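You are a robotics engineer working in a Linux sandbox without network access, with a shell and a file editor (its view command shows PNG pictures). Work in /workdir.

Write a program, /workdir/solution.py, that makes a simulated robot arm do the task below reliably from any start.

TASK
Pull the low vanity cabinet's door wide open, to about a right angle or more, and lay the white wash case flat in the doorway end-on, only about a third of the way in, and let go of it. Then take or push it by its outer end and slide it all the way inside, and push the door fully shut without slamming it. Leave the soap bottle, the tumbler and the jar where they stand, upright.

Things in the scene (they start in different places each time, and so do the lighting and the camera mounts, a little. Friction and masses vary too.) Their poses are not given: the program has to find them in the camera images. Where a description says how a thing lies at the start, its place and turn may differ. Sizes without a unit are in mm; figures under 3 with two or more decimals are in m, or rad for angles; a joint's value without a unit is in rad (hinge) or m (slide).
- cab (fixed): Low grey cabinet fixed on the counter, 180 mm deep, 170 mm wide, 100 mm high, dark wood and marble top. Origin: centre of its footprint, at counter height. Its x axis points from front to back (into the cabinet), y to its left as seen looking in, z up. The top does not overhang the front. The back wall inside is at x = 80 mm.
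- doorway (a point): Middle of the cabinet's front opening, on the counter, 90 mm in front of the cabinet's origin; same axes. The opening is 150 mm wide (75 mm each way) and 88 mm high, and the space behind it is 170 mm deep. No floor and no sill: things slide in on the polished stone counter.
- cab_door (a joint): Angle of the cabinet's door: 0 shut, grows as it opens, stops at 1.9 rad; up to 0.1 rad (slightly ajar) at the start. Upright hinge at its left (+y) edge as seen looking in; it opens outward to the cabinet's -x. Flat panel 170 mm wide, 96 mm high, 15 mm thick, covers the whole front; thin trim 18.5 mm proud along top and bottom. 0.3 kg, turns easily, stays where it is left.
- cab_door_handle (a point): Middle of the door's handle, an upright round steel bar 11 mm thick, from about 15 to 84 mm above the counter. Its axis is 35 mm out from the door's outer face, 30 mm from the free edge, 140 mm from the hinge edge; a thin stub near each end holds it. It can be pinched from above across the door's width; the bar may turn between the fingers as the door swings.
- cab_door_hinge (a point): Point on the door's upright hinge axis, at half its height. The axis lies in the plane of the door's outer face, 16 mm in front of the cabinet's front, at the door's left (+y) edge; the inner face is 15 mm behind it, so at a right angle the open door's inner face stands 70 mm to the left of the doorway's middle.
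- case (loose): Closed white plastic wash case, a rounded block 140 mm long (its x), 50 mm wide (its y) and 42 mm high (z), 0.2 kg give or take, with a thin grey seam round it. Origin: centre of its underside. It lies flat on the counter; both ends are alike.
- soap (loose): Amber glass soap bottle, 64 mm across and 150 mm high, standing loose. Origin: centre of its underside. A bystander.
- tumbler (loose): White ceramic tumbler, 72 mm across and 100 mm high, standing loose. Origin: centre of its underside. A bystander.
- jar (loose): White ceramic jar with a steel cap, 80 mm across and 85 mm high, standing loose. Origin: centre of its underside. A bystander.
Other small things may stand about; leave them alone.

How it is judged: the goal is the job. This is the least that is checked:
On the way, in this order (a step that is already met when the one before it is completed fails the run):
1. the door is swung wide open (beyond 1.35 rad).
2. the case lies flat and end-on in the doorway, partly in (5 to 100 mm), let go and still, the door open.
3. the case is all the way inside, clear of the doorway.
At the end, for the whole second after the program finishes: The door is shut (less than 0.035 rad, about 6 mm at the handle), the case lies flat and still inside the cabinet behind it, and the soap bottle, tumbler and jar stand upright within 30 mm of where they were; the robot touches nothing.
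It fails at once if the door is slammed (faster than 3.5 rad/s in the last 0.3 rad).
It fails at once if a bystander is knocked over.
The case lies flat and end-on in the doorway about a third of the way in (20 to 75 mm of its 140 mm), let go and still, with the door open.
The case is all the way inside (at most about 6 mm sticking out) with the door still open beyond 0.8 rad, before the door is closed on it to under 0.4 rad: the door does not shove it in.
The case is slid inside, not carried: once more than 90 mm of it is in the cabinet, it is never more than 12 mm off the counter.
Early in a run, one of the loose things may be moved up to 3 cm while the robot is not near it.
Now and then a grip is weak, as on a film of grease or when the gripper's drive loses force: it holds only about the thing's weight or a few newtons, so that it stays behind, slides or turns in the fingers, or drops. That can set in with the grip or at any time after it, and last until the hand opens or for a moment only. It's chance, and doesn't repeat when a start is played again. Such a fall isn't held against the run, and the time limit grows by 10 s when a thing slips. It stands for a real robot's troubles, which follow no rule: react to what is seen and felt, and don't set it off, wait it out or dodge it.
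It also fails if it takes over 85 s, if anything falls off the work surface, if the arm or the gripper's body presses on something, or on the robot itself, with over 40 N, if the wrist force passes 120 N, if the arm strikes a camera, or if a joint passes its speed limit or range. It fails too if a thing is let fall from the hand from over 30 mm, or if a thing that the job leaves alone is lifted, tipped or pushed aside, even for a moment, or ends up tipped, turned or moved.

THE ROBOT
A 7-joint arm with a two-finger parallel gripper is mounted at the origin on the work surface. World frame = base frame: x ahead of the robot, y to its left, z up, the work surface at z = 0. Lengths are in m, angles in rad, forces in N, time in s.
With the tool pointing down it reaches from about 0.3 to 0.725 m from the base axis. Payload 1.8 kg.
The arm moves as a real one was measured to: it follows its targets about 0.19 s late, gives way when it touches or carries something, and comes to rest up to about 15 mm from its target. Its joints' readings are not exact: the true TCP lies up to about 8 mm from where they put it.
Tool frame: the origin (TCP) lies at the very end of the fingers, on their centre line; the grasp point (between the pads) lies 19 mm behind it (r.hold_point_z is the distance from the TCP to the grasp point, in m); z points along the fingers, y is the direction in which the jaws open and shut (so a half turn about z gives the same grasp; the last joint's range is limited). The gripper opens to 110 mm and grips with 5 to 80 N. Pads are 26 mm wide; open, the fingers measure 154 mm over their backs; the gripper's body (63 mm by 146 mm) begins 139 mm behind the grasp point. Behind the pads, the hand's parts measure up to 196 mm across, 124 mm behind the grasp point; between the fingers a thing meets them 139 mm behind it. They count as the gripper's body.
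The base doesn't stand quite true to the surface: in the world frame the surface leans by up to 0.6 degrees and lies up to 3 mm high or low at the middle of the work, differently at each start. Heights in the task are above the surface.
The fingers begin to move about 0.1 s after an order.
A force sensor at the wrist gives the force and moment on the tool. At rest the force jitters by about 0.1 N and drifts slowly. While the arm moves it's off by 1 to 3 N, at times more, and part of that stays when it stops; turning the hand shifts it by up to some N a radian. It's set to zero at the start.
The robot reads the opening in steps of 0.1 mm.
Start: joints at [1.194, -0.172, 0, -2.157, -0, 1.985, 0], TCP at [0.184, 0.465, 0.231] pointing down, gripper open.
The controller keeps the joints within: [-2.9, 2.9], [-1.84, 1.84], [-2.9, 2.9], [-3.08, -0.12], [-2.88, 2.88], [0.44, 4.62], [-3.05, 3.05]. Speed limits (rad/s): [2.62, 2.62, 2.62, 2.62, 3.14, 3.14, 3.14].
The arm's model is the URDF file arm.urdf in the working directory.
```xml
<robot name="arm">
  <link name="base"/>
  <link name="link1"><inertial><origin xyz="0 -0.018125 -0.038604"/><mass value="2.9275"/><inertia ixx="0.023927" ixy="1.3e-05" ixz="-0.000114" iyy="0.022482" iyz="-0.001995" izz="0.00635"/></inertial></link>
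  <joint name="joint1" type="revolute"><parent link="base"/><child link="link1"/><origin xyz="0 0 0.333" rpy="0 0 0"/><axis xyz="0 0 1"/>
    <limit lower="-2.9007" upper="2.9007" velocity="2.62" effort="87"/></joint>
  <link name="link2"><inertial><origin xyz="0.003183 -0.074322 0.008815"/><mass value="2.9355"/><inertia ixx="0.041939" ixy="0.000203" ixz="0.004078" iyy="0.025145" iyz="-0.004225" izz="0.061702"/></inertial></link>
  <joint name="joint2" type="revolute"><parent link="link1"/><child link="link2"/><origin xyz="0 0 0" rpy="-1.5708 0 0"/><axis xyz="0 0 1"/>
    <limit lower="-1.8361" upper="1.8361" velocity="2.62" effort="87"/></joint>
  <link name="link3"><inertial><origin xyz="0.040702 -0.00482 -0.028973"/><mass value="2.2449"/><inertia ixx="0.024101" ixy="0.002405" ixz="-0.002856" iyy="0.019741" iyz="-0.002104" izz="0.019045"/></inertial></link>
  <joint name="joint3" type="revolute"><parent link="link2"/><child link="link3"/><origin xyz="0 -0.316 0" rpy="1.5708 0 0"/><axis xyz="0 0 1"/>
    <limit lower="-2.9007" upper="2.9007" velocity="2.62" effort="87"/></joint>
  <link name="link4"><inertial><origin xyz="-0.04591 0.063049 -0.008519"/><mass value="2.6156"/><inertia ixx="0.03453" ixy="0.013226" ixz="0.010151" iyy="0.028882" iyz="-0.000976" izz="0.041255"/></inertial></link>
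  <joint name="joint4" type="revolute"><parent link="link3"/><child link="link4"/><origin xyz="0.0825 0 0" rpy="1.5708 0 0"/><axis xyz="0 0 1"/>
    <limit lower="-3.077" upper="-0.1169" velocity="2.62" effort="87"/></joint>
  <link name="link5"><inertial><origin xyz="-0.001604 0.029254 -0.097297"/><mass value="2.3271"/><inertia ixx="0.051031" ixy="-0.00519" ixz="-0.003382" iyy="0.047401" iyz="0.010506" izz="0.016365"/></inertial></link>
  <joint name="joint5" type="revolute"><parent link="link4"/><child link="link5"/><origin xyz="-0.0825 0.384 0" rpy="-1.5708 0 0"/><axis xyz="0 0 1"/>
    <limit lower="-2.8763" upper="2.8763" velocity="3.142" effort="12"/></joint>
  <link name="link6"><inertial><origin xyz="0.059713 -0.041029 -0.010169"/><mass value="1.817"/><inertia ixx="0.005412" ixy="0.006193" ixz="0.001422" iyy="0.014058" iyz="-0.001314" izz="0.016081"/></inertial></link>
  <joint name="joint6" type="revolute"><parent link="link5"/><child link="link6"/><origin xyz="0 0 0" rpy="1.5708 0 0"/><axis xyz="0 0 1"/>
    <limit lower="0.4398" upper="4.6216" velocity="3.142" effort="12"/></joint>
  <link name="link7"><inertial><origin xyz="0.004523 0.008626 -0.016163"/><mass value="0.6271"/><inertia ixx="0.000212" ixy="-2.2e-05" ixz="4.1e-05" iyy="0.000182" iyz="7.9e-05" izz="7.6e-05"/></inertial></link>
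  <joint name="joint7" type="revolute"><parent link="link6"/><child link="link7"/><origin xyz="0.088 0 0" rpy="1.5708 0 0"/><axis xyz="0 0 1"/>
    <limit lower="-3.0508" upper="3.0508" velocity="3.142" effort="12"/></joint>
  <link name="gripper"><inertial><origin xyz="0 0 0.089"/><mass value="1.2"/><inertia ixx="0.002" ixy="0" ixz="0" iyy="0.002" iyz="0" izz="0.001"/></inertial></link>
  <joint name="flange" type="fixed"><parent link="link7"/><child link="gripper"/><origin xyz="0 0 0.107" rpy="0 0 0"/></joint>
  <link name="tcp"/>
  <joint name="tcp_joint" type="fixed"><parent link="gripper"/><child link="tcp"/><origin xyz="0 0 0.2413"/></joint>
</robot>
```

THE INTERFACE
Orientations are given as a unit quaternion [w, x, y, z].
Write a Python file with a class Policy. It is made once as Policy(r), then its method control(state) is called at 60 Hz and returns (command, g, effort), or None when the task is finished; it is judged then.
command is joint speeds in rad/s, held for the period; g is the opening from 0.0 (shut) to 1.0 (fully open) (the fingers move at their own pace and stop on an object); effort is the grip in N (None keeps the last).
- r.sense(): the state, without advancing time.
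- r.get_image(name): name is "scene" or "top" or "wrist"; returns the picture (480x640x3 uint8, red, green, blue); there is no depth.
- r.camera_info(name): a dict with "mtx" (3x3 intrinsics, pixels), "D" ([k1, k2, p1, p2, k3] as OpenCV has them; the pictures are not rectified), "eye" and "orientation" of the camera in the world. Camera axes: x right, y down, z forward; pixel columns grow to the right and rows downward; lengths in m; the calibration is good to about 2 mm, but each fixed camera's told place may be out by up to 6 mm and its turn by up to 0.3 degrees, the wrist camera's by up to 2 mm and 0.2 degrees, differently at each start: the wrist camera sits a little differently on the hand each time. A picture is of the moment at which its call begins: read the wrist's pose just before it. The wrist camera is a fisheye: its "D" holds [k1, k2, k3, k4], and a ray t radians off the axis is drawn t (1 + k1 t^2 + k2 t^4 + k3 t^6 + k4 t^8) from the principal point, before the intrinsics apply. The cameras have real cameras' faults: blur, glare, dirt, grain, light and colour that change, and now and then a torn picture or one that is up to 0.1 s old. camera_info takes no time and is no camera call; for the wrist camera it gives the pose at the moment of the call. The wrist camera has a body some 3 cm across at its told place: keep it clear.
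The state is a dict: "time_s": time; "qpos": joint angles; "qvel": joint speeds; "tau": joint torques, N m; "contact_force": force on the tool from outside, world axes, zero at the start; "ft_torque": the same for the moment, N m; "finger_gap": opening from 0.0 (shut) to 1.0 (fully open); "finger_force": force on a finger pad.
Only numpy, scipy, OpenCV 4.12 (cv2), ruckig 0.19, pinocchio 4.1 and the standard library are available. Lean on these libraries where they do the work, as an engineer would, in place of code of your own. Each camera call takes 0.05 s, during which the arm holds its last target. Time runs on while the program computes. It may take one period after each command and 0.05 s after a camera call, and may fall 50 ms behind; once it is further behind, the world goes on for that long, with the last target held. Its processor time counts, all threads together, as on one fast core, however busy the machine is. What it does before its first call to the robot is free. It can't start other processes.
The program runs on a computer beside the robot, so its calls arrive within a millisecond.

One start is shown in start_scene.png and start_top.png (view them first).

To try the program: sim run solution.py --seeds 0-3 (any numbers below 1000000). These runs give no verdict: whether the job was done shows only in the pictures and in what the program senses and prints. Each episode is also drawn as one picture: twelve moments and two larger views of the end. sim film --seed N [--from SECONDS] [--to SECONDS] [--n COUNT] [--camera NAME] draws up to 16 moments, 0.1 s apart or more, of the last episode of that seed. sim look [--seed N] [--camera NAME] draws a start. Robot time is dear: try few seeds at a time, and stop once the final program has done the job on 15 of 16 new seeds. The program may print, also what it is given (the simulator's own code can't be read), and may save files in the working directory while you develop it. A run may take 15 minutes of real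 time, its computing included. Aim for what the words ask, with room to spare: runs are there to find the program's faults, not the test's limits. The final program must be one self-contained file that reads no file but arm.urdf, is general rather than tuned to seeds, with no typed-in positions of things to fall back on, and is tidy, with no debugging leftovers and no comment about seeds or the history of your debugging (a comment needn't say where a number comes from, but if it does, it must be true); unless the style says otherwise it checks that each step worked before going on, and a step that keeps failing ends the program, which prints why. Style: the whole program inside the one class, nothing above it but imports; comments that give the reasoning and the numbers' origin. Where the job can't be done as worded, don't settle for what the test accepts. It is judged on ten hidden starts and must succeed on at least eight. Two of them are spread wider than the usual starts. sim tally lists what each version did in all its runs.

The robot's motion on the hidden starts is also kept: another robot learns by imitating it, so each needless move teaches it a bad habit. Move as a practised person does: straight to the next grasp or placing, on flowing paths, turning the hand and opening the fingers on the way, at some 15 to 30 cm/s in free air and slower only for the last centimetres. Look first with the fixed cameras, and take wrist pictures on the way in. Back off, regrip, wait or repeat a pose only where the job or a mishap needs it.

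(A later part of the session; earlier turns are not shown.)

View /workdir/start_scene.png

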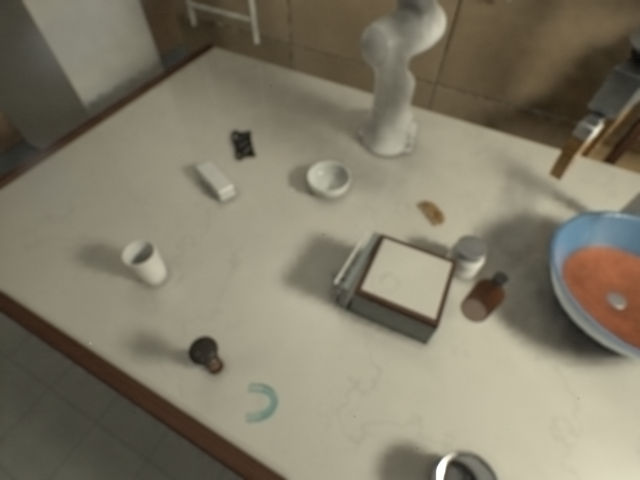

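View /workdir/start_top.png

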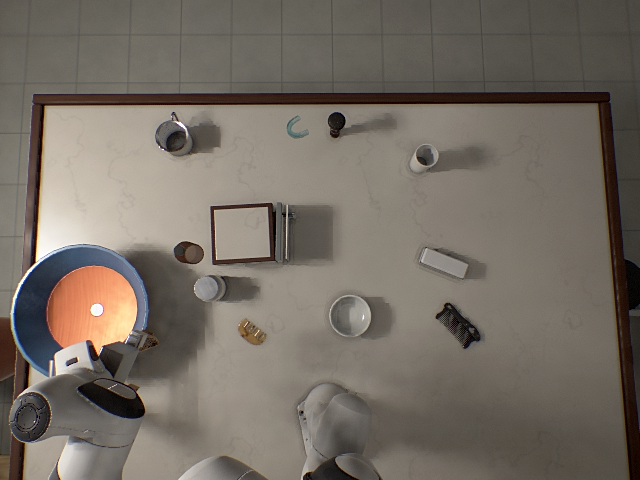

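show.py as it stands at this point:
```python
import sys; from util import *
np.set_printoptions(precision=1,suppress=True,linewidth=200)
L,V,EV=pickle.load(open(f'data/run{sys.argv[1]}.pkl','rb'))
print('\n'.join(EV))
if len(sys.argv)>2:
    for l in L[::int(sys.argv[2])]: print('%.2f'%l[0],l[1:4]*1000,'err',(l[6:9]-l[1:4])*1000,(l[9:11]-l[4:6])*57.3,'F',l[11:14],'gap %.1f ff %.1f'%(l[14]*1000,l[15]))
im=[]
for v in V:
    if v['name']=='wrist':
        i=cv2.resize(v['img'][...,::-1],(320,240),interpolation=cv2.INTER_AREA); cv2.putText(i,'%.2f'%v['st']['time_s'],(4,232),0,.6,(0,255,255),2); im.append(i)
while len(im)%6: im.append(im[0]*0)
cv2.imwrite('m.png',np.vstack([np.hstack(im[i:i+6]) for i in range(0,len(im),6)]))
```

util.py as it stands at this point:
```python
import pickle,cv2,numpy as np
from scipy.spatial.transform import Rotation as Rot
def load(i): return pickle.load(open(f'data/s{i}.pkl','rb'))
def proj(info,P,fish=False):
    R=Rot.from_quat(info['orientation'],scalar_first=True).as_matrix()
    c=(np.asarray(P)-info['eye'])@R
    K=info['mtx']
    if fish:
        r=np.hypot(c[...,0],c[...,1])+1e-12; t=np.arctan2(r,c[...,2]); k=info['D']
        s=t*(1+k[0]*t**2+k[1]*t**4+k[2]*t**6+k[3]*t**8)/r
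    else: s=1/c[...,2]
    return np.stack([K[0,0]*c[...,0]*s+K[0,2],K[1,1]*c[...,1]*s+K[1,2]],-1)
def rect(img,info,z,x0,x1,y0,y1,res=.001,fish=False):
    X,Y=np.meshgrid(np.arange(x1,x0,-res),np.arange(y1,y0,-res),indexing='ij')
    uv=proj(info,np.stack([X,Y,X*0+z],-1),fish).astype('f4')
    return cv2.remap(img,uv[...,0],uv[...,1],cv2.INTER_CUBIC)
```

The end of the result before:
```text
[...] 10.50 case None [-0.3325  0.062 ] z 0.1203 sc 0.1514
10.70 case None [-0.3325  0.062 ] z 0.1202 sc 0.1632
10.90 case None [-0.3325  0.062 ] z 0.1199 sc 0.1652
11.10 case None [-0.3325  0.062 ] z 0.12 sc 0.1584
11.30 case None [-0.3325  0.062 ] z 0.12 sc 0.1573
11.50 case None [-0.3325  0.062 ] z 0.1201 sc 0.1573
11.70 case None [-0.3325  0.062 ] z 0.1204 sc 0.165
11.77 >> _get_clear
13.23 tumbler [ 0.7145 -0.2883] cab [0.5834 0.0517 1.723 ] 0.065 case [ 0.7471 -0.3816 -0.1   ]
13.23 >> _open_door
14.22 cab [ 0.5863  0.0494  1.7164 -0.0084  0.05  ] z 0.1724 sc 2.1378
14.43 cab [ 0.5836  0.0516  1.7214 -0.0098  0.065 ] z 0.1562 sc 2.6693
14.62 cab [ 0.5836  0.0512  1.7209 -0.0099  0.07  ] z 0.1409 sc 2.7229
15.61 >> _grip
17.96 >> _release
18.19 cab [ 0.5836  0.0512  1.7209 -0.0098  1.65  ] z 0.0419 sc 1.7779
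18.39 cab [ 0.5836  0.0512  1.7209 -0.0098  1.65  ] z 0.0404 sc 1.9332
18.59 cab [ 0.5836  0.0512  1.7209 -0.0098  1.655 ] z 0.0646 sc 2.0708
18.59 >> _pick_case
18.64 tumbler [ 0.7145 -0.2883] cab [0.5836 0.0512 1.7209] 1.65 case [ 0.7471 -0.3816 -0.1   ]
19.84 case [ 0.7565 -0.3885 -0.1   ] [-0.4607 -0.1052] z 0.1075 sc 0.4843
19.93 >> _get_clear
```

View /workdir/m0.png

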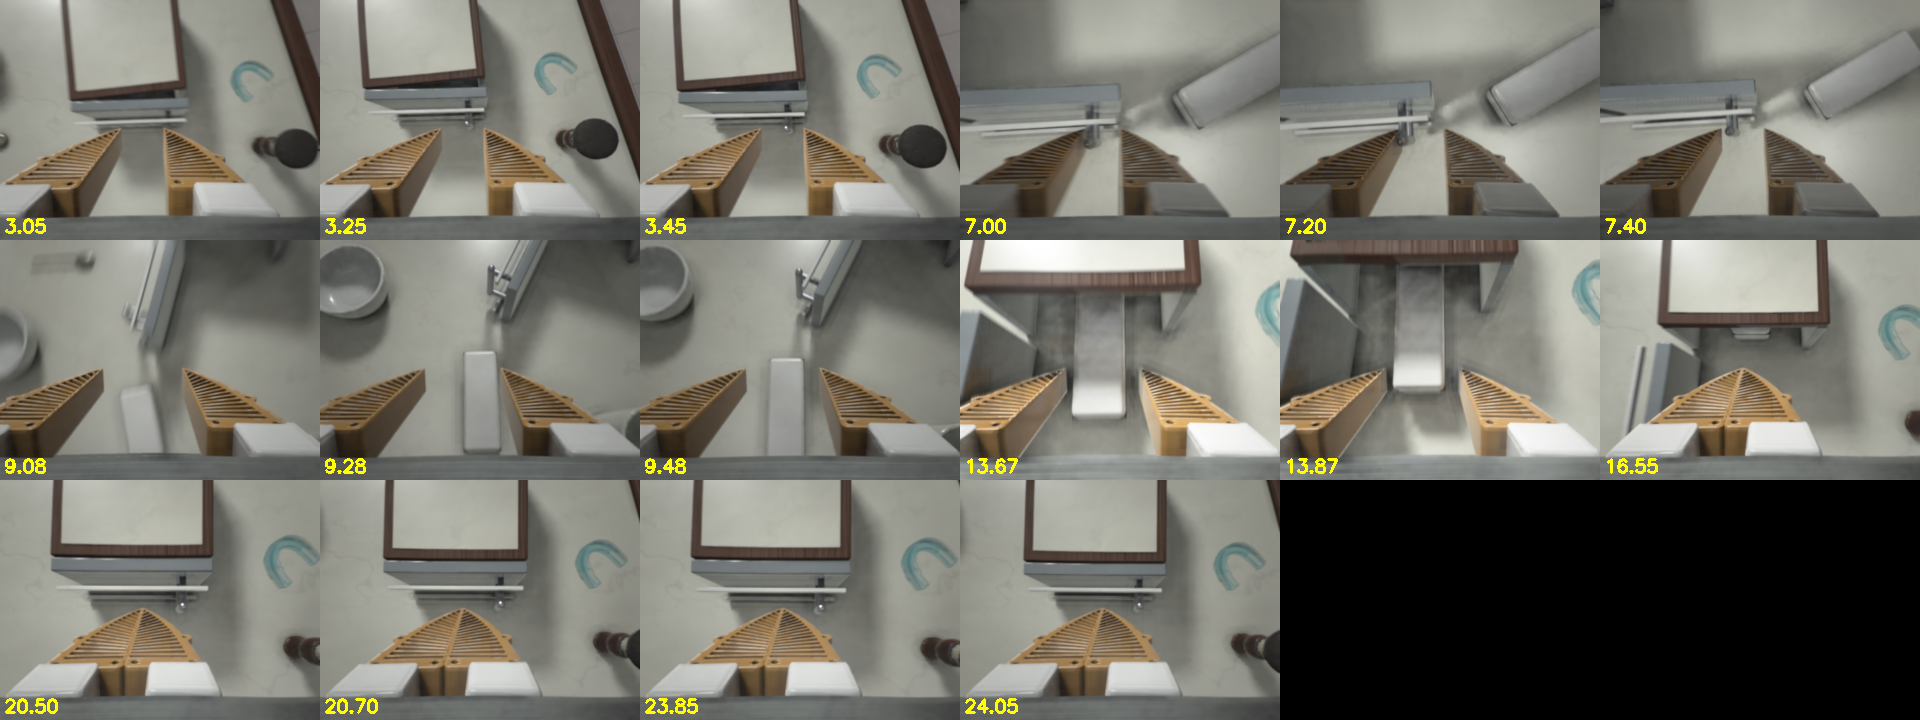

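```bash
cd /workdir; python3 show.py 0 4 | awk '$1>19.2 && $1<20.4 && /err/'; python3 show.py 22 3 | awk '$1>5.5 && $1<8 && /err/'; sim film --seed 22 --from 5.6 --to 8.0 --n 12
```

View /workdir/pics/film_29_22.png

```text
19.23 [659.7  62.1  63.1] err [-0.2  2.   0.2] [ 0. -0.] F [-1.6  0.2  1.6] gap 0.4 ff 0.2
19.30 [660.1  64.3  63.2] err [-0.3  1.7  0.1] [ 0.  -0.1] F [-1.5 -0.2  1.2] gap 0.4 ff 0.2
19.37 [660.5  66.   63.4] err [-0.5  1.9 -0.1] [ 0.  -0.1] F [-1.4 -0.7  0.7] gap 0.4 ff 0.2
19.43 [660.7  67.7  63.5] err [-0.4  2.  -0.2] [ 0.  -0.1] F [-1.1 -0.5  1.2] gap 0.4 ff 0.2
19.50 [660.8  69.5  63.6] err [-0.3  2.  -0.3] [ 0.1 -0.1] F [-0.9 -0.5  1.2] gap 0.4 ff 0.2
19.57 [661.1  71.2  63.6] err [-0.3  2.2 -0.3] [ 0. -0.] F [-1.  -2.3  1.2] gap 0.4 ff 1.6
19.63 [661.1  71.1  63.4] err [-0.1  4.2 -0.1] [0.  0.2] F [-1.4 -2.1  2.1] gap 0.4 ff 1.2
19.70 [661.2  71.5  63.5] err [ 0.   5.6 -0.2] [0.1 0.2] F [-1.8 -4.1  1.9] gap 0.4 ff 2.1
19.77 [661.1  71.6  63.5] err [ 0.3  7.3 -0.2] [0.1 0.3] F [-1.7 -4.6  2.4] gap 0.4 ff 2.2
19.83 [661.2  71.9  63.6] err [-0.  -0.1 -0. ] [0. 0.] F [-2.4 -6.3  2.4] gap 0.4 ff 3.3
19.90 [661.2  71.7  63.5] err [-0.  -0.2  0.1] [0.  0.2] F [-2.2 -5.4  3. ] gap 0.4 ff 3.6
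19.97 [661.3  69.9  63.5] err [-0.4 -0.1  0.5] [0.1 0.2] F [-1.  -0.2  1.1] gap 0.4 ff 0.0
20.03 [661.   68.   63.5] err [-0.7 -2.   1.4] [0.2 0.2] F [-0.8  0.3  1.1] gap 0.4 ff 0.0
20.10 [659.4  65.5  63.8] err [-0.1 -5.9  2.6] [0.1 0.2] F [-1.   0.7  0.7] gap 0.4 ff 0.0
20.17 [659.1  61.1  65.4] err [-0.9 -9.3  3.3] [ 0.1 -0. ] F [-1.   1.   0.9] gap 0.4 ff 0.0
20.23 [659.1  52.8  67.7] err [-2.1 -8.7  4.2] [ 0.1 -0.1] F [-1.3  0.3  0.7] gap 0.4 ff 0.0
20.30 [657.3  43.6  70.8] err [-1.3 -5.7  6.1] [ 0.1 -0.1] F [-1.  -0.6  0.8] gap 0.4 ff 0.0
20.37 [656.   36.8  75.6] err [-0.5 -3.1  8.2] [ 0.2 -0.1] F [-1.9 -1.9  0.4] gap 0.4 ff 0.0
5.53 [ 559.2 -208.9   20.9] err [ 1.  -0.5 -3.9] [0. 0.] F [ 0.4  0.9 -0.4] gap 78.0 ff 0.0
5.58 [ 559.4 -208.8   17.9] err [ 0.9 -0.6 -3.5] [0.1 0. ] F [ 0.1  1.  -0.4] gap 78.0 ff 0.0
5.63 [ 559.9 -209.2   15.4] err [ 0.3 -0.3 -3.2] [0. 0.] F [ 0.   0.7 -0.2] gap 78.0 ff 0.0
5.68 [ 560.2 -209.5   13.2] err [-0.   0.  -2.8] [0. 0.] F [-0.2  0.4 -0.3] gap 78.0 ff 0.0
5.73 [ 560.1 -209.3   11.1] err [ 0.1 -0.2 -2.2] [ 0. -0.] F [ 0.3  0.5 -0.4] gap 78.0 ff 0.0
5.78 [ 559.8 -209.     9.4] err [ 0.4 -0.4 -1.2] [ 0. -0.] F [-0.4  0.9 -0.6] gap 78.0 ff 0.0
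5.83 [ 559.9 -209.3    8.2] err [ 0.3 -0.2 -0.4] [0. 0.] F [ 0.2  0.4 -0.7] gap 78.0 ff 0.0
5.88 [ 560.  -209.7    7.6] err [0.2 0.2 0. ] [-0.   0.1] F [ 0.1  0.3 -0.5] gap 73.3 ff 0.0
5.93 [ 559.7 -209.7    7.3] err [0.5 0.3 0.3] [-0.1  0.1] F [ 0.   0.4 -0.3] gap 58.2 ff 0.0
5.98 [ 559.6 -209.8    7.2] err [0.6 0.4 0.4] [-0.3  0.2] F [ 0.1  0.2 -1.4] gap 48.3 ff 30.0
6.03 [ 559.8 -210.     7.2] err [0.4 0.5 0.4] [-0.3  0.1] F [-0.7  1.2  0. ] gap 48.3 ff 30.0
6.08 [ 560.  -210.     7.2] err [0.2 0.6 0.6] [-0.3  0.1] F [-0.1  0.6  0.4] gap 48.3 ff 30.0
6.13 [ 559.8 -210.     7.2] err [0.4 0.5 1.2] [-0.3  0.1] F [ 0.1  0.4 -0.4] gap 48.3 ff 30.0
6.18 [ 559.7 -210.     7.5] err [ 0.7 -0.1  2.6] [-0.1  0.1] F [ 0.1  0.7 -1.3] gap 48.3 ff 29.1
6.23 [ 559.5 -210.2    8.2] err [ 1.2 -1.6  4.4] [0.6 0.1] F [-0.3  1.  -2.6] gap 48.3 ff 28.8
6.28 [ 559.  -210.3    9.9] err [ 2.5 -4.8  5.8] [1.5 0.1] F [-1.   1.9 -2.3] gap 48.3 ff 28.7
6.33 [ 559.  -211.7   13. ] err [ 3.6 -8.6  5.9] [2.8 0.1] F [-1.3  3.  -2.1] gap 48.3 ff 28.7
6.38 [ 560.4 -216.2   17.1] err [  3.8 -11.2   4.3] [3.9 0.1] F [-1.9  3.1 -2.6] gap 48.3 ff 28.7
6.43 [ 563.2 -223.9   21.2] err [  2.8 -11.8   1.7] [4.6 0. ] F [-1.8  3.  -1.4] gap 48.3 ff 28.7
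6.48 [ 566.2 -233.6   24. ] err [  1.9 -11.1  -0.5] [ 4.9 -0. ] F [-1.6  2.6 -0.5] gap 48.3 ff 28.7
6.53 [ 568.6 -244.    25. ] err [ 1.6 -9.8 -1.3] [ 5. -0.] F [-0.4  0.7 -0.3] gap 48.3 ff 28.7
6.58 [ 570.5 -254.4   24.1] err [ 1.9 -8.7 -0.5] [5. 0.] F [ 0.1 -0.4 -1. ] gap 48.3 ff 28.7
6.63 [ 572.3 -264.    22.5] err [ 2.4 -8.3  1.2] [5.  0.2] F [-0.  -2.  -1.6] gap 48.3 ff 28.7
6.68 [ 574.1 -272.3   21.3] err [ 2.9 -9.3  2.4] [5.  0.2] F [ 0.  -0.6 -1.4] gap 48.3 ff 28.7
6.73 [ 574.9 -279.1   20.6] err [  4.4 -11.7   3.1] [5.2 0.1] F [ 1.7 -0.3 -0.6] gap 48.5 ff 28.7
6.78 [ 573.5 -284.7   18.9] err [  8.2 -15.2   4.6] [ 5.5 -0.2] F [ 0.8 -1.   0.5] gap 48.5 ff 28.7
6.83 [ 569.5 -289.5   15. ] err [ 14.5 -19.    8.2] [ 5.8 -0.8] F [ 1.3 -1.2  1.1] gap 48.5 ff 28.7
6.88 [ 562.9 -293.5    7.9] err [ 23.2 -22.8  14.4] [ 5.9 -1.5] F [ 0.5 -1.1  1.8] gap 48.5 ff 28.8
6.93 [ 556.  -295.4    0. ] err [-0.  0.  0.] [-0.  0.] F [ 0.6 -5.6 39.2] gap 48.5 ff 40.3
6.98 [ 556.4 -296.7    1.2] err [-0.4  1.2 -1. ] [-2.7 -1.5] F [-0.1  3.   9.7] gap 48.3 ff 34.4
7.03 [ 567.1 -302.5    5.3] err [-11.1   7.1  -4.4] [-4.8 -1.4] F [-11.4   2.4 -11.8] gap 49.9 ff 3.3
7.08 [ 602.6 -319.1   15.6] err [-46.6  23.7 -12.6] [-6.2  1.6] F [ -1.7  -0.5 -12.4] gap 62.5 ff 0.0
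7.13 [ 646.7 -343.8   38.7] err [-90.7  48.4 -31.7] [-7.1  6.9] F [ 9.7 -3.8 -4.4] gap 72.5 ff 0.0
7.18 [ 672.7 -359.6   73.8] err [-116.7   64.2  -60.8] [-7.7 10.7] F [12.9 -4.4 -0.1] gap 76.1 ff 0.0
7.23 [ 672.2 -355.7  110. ] err [-116.2   60.3  -89.1] [-7.7 10.6] F [ 8.6 -1.3 10.4] gap 77.4 ff 0.0
7.28 [ 657.3 -345.   135.7] err [-101.3   49.5 -105.6] [-7.3  8.8] F [ 1.1  3.9 12.7] gap 77.8 ff 0.0
7.33 [ 644.  -343.   143.2] err [ -88.    47.6 -103.2] [-6.3  8. ] F [ 1.4  1.1 15.3] gap 78.0 ff 0.0
7.38 [ 625.8 -340.2  130.7] err [-69.8  44.8 -80.7] [-4.8  6.9] F [ 5.1 -4.2 14.4] gap 78.0 ff 0.0
7.43 [ 597.1 -325.   104.5] err [-41.1  29.6 -44.5] [-2.9  3.8] F [-3.  -1.9 -1.7] gap 78.0 ff 0.0
7.48 [ 572.  -308.5   78.5] err [-16.1  13.1  -8.5] [-1.2  0.9] F [ -6.9   2.5 -11.2] gap 78.0 ff 0.0
7.53 [ 563.  -302.7   63.6] err [-7.1  7.2 16.4] [-0.7  0.1] F [ -6.2   2.8 -13.4] gap 78.0 ff 0.0
7.58 [ 564.7 -302.8   64.1] err [-8.8  7.4 25.8] [-0.8  0.4] F [-1.   0.8 -9.1] gap 78.0 ff 0.0
7.63 [ 566.5 -301.2   76.5] err [-10.6   5.8  22.7] [-0.8  0.4] F [ 2.2 -1.  -2.5] gap 78.0 ff 0.0
7.68 [ 564.1 -297.    93.3] err [-8.2  1.6 13.9] [-0.6 -0. ] F [1.5 0.9 1.3] gap 78.0 ff 0.0
7.73 [ 562.1 -295.4  108. ] err [-6.1  0.   5.4] [-0.6  0. ] F [-0.3  2.9  3.2] gap 78.0 ff 0.0
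7.78 [ 563.2 -297.4  117.9] err [-7.3  1.9 -0.4] [-0.8  0.5] F [-0.2  0.2  3.5] gap 78.0 ff 0.0
7.83 [ 563.7 -297.9  123.5] err [-7.7  2.4 -3.9] [-0.7  0.7] F [ 1.3 -0.2  3.7] gap 78.0 ff 0.0
7.88 [ 561.1 -295.5  125.6] err [-5.1  0.  -5.1] [-0.6  0.3] F [-0.  -0.   2.1] gap 78.0 ff 0.0
7.93 [ 558.8 -293.9  124.9] err [-2.8 -1.5 -4.3] [-0.6  0.1] F [-0.1  0.5 -0.4] gap 78.0 ff 0.0
7.98 [ 557.8 -293.6  123.8] err [-1.8 -1.9 -3.2] [-0.6  0.1] F [ 0.   0.9 -0.8] gap 78.0 ff 0.0
picture: /workdir/pics/part_0_22.png
```

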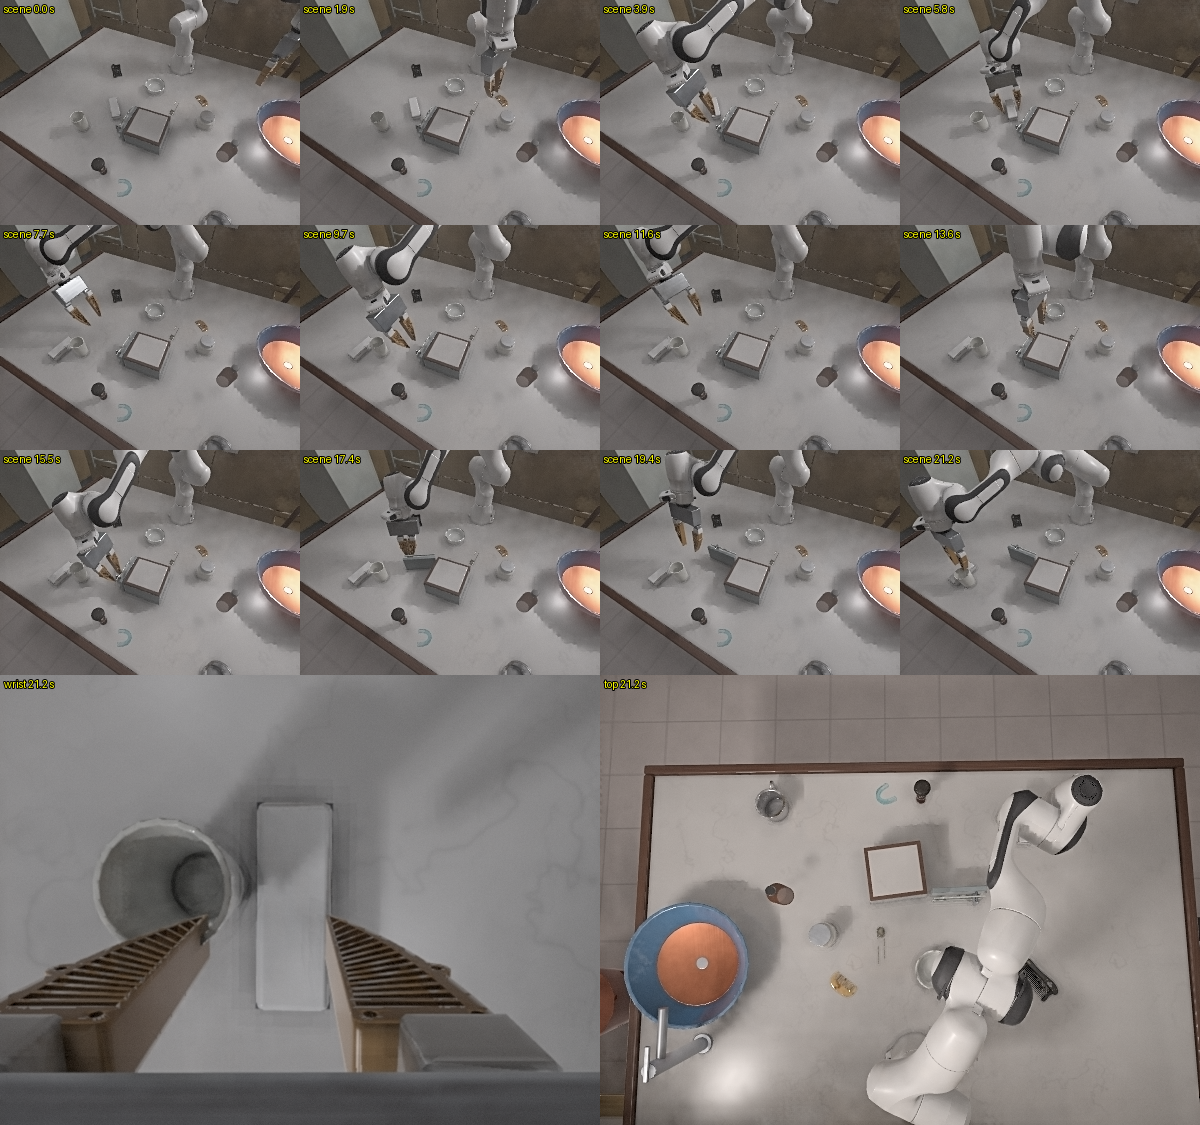

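```bash
cd /workdir; python3 - <<'E'
from util import *
np.set_printoptions(precision=2,suppress=True,linewidth=200)
L,V,EV=pickle.load(open('data/run22.pkl','rb'))
for l in L[(L[:,0]>3)&(L[:,0]<7.3)][::6]: print('%.2f'%l[0],l[6:11],l[16:23],l[23:30])
for s in (0,1):
  L,V,EV=pickle.load(open(f'data/run{s}.pkl','rb')); print(L[:,16:23].min(0),L[:,16:23].max(0))
E
```

```text
3.02 [ 0.61 -0.06  0.18  1.6   0.27] [ 0.46  0.29 -0.74 -1.81  0.48  1.91 -2.04] [ 0.4   0.35 -0.72 -1.73  0.51  1.87 -2.09]
3.12 [ 0.63 -0.08  0.17  1.61  0.28] [ 0.36  0.38 -0.71 -1.7   0.52  1.85 -2.1 ] [ 0.3   0.44 -0.69 -1.62  0.55  1.81 -2.14]
3.27 [ 0.65 -0.11  0.17  1.63  0.3 ] [ 0.23  0.51 -0.66 -1.52  0.57  1.76 -2.17] [ 0.18  0.55 -0.63 -1.46  0.59  1.74 -2.19]
3.37 [ 0.66 -0.12  0.16  1.64  0.3 ] [ 0.16  0.57 -0.63 -1.43  0.59  1.73 -2.19] [ 0.14  0.58 -0.61 -1.42  0.59  1.73 -2.19]
3.52 [ 0.66 -0.11  0.15  1.64  0.3 ] [ 0.14  0.58 -0.59 -1.42  0.58  1.73 -2.19] [ 0.12  0.59 -0.57 -1.43  0.58  1.75 -2.2 ]
3.67 [ 0.66 -0.11  0.14  1.65  0.3 ] [ 0.12  0.59 -0.56 -1.44  0.58  1.77 -2.19] [ 0.11  0.59 -0.54 -1.45  0.57  1.78 -2.2 ]
3.77 [ 0.66 -0.11  0.13  1.65  0.3 ] [ 0.11  0.59 -0.54 -1.45  0.57  1.78 -2.2 ] [ 0.1   0.59 -0.52 -1.46  0.57  1.8  -2.2 ]
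3.92 [ 0.66 -0.11  0.12  1.64  0.3 ] [ 0.09  0.59 -0.51 -1.47  0.56  1.81 -2.2 ] [ 0.09  0.58 -0.5  -1.49  0.56  1.83 -2.2 ]
4.02 [ 0.65 -0.12  0.12  1.57  0.31] [ 0.09  0.58 -0.5  -1.5   0.56  1.84 -2.19] [ 0.08  0.55 -0.5  -1.57  0.57  1.88 -2.17]
4.12 [ 0.63 -0.13  0.12  1.45  0.33] [ 0.09  0.53 -0.5  -1.6   0.58  1.9  -2.15] [ 0.08  0.47 -0.52 -1.69  0.59  1.94 -2.11]
4.22 [ 0.61 -0.15  0.12  1.29  0.35] [ 0.09  0.44 -0.53 -1.72  0.6   1.97 -2.09] [ 0.08  0.38 -0.54 -1.83  0.6   2.02 -2.03]
4.32 [ 0.58 -0.16  0.12  1.14  0.37] [ 0.08  0.34 -0.55 -1.84  0.61  2.04 -2.  ] [ 0.08  0.29 -0.56 -1.97  0.62  2.11 -1.95]
4.47 [ 0.55 -0.18  0.12  0.92  0.4 ] [ 0.07  0.21 -0.57 -2.05  0.63  2.17 -1.88] [ 0.06  0.16 -0.58 -2.15  0.63  2.23 -1.84]
4.57 [ 0.54 -0.19  0.12  0.83  0.42] [ 0.05  0.13 -0.59 -2.19  0.63  2.24 -1.82] [ 0.04  0.11 -0.58 -2.21  0.64  2.29 -1.79]
4.72 [ 0.54 -0.2   0.11  0.8   0.42] [ 0.02  0.11 -0.57 -2.24  0.66  2.31 -1.79] [ 0.01  0.13 -0.55 -2.22  0.67  2.31 -1.81]
4.87 [ 0.55 -0.2   0.09  0.82  0.42] [-0.01  0.17 -0.53 -2.2   0.7   2.31 -1.84] [-0.03  0.2  -0.52 -2.18  0.72  2.31 -1.86]
4.97 [ 0.55 -0.21  0.08  0.83  0.42] [-0.04  0.22 -0.51 -2.18  0.73  2.32 -1.87] [-0.06  0.24 -0.49 -2.16  0.75  2.32 -1.89]
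5.07 [ 0.56 -0.21  0.06  0.83  0.42] [-0.07  0.26 -0.48 -2.15  0.76  2.32 -1.91] [-0.08  0.28 -0.47 -2.14  0.77  2.32 -1.92]
5.17 [ 0.56 -0.21  0.05  0.84  0.42] [-0.09  0.3  -0.46 -2.13  0.78  2.32 -1.93] [-0.1   0.31 -0.44 -2.13  0.8   2.33 -1.94]
5.27 [ 0.56 -0.21  0.04  0.84  0.42] [-0.11  0.32 -0.44 -2.13  0.8   2.34 -1.95] [-0.12  0.34 -0.42 -2.12  0.81  2.35 -1.96]
5.37 [ 0.56 -0.21  0.03  0.84  0.42] [-0.12  0.34 -0.42 -2.13  0.82  2.35 -1.97] [-0.14  0.36 -0.4  -2.12  0.83  2.36 -1.98]
5.47 [ 0.56 -0.21  0.02  0.84  0.42] [-0.14  0.36 -0.4  -2.13  0.84  2.37 -1.99] [-0.15  0.37 -0.39 -2.12  0.84  2.37 -2.  ]
5.57 [ 0.56 -0.21  0.02  0.84  0.42] [-0.15  0.37 -0.38 -2.12  0.84  2.38 -2.  ] [-0.16  0.38 -0.37 -2.12  0.85  2.38 -2.  ]
5.67 [ 0.56 -0.21  0.01  0.84  0.42] [-0.17  0.38 -0.37 -2.12  0.85  2.39 -2.01] [-0.17  0.39 -0.36 -2.12  0.86  2.39 -2.01]
5.77 [ 0.56 -0.21  0.01  0.84  0.42] [-0.18  0.39 -0.35 -2.12  0.86  2.39 -2.01] [-0.19  0.39 -0.35 -2.12  0.86  2.4  -2.01]
5.87 [ 0.56 -0.21  0.01  0.84  0.42] [-0.19  0.39 -0.34 -2.12  0.86  2.4  -2.01] [-0.19  0.39 -0.34 -2.12  0.85  2.4  -2.01]
5.97 [ 0.56 -0.21  0.01  0.84  0.42] [-0.2   0.39 -0.33 -2.12  0.85  2.4  -2.01] [-0.2   0.39 -0.33 -2.12  0.85  2.4  -2.01]
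6.07 [ 0.56 -0.21  0.01  0.84  0.42] [-0.21  0.39 -0.32 -2.12  0.85  2.4  -2.01] [-0.21  0.39 -0.32 -2.12  0.85  2.4  -2.01]
6.17 [ 0.56 -0.21  0.01  0.84  0.42] [-0.21  0.39 -0.32 -2.12  0.84  2.41 -2.01] [-0.22  0.39 -0.31 -2.12  0.84  2.4  -2.  ]
6.27 [ 0.56 -0.21  0.01  0.87  0.42] [-0.22  0.39 -0.31 -2.12  0.83  2.4  -2.01] [-0.23  0.39 -0.31 -2.1   0.81  2.37 -2.01]
6.37 [ 0.56 -0.22  0.02  0.95  0.42] [-0.24  0.39 -0.31 -2.09  0.8   2.35 -2.02] [-0.27  0.42 -0.31 -2.03  0.76  2.3  -2.05]
6.47 [ 0.57 -0.24  0.02  1.07  0.42] [-0.28  0.43 -0.3  -1.99  0.75  2.27 -2.08] [-0.31  0.48 -0.3  -1.91  0.71  2.2  -2.13]
6.57 [ 0.57 -0.26  0.02  1.2   0.42] [-0.34  0.51 -0.29 -1.86  0.69  2.16 -2.16] [-0.36  0.56 -0.28 -1.78  0.65  2.09 -2.21]
6.67 [ 0.58 -0.28  0.02  1.33  0.42] [-0.38  0.59 -0.28 -1.72  0.64  2.06 -2.24] [-0.41  0.64 -0.27 -1.62  0.6   1.99 -2.29]
6.77 [ 0.58 -0.3   0.02  1.47  0.42] [-0.43  0.67 -0.26 -1.57  0.58  1.95 -2.32] [-0.46  0.73 -0.25 -1.45  0.55  1.88 -2.37]
6.87 [ 0.59 -0.31  0.02  1.59  0.42] [-0.47  0.76 -0.24 -1.43  0.53  1.84 -2.39] [-0.5   0.83 -0.23 -1.27  0.5   1.78 -2.44]
6.97 [ 0.56 -0.3   0.    1.55  0.47] [-0.51  0.86 -0.22 -1.29  0.5   1.73 -2.46] [-0.51  0.77 -0.22 -1.46  0.54  1.85 -2.48]
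7.07 [ 0.56 -0.3   0.    1.55  0.47] [-0.53  0.92 -0.2  -1.15  0.5   1.71 -2.49] [-0.51  0.76 -0.21 -1.46  0.53  1.85 -2.48]
7.17 [ 0.56 -0.3   0.01  1.55  0.47] [-0.52  0.9  -0.2  -1.07  0.52  1.85 -2.47] [-0.51  0.75 -0.21 -1.46  0.52  1.84 -2.47]
7.27 [ 0.56 -0.3   0.03  1.55  0.47] [-0.52  0.79 -0.2  -1.09  0.51  1.77 -2.44] [-0.52  0.73 -0.21 -1.45  0.51  1.82 -2.46]
[-0.17 -0.37 -1.41 -2.73 -0.33  1.64 -2.73] [ 1.19  0.63 -0.   -1.58  0.68  2.94  0.47]
[-0.56 -0.36 -0.64 -2.49 -0.05  1.67 -2.38] [ 1.19  0.83  0.04 -1.21  0.64  2.78  0.  ]
```

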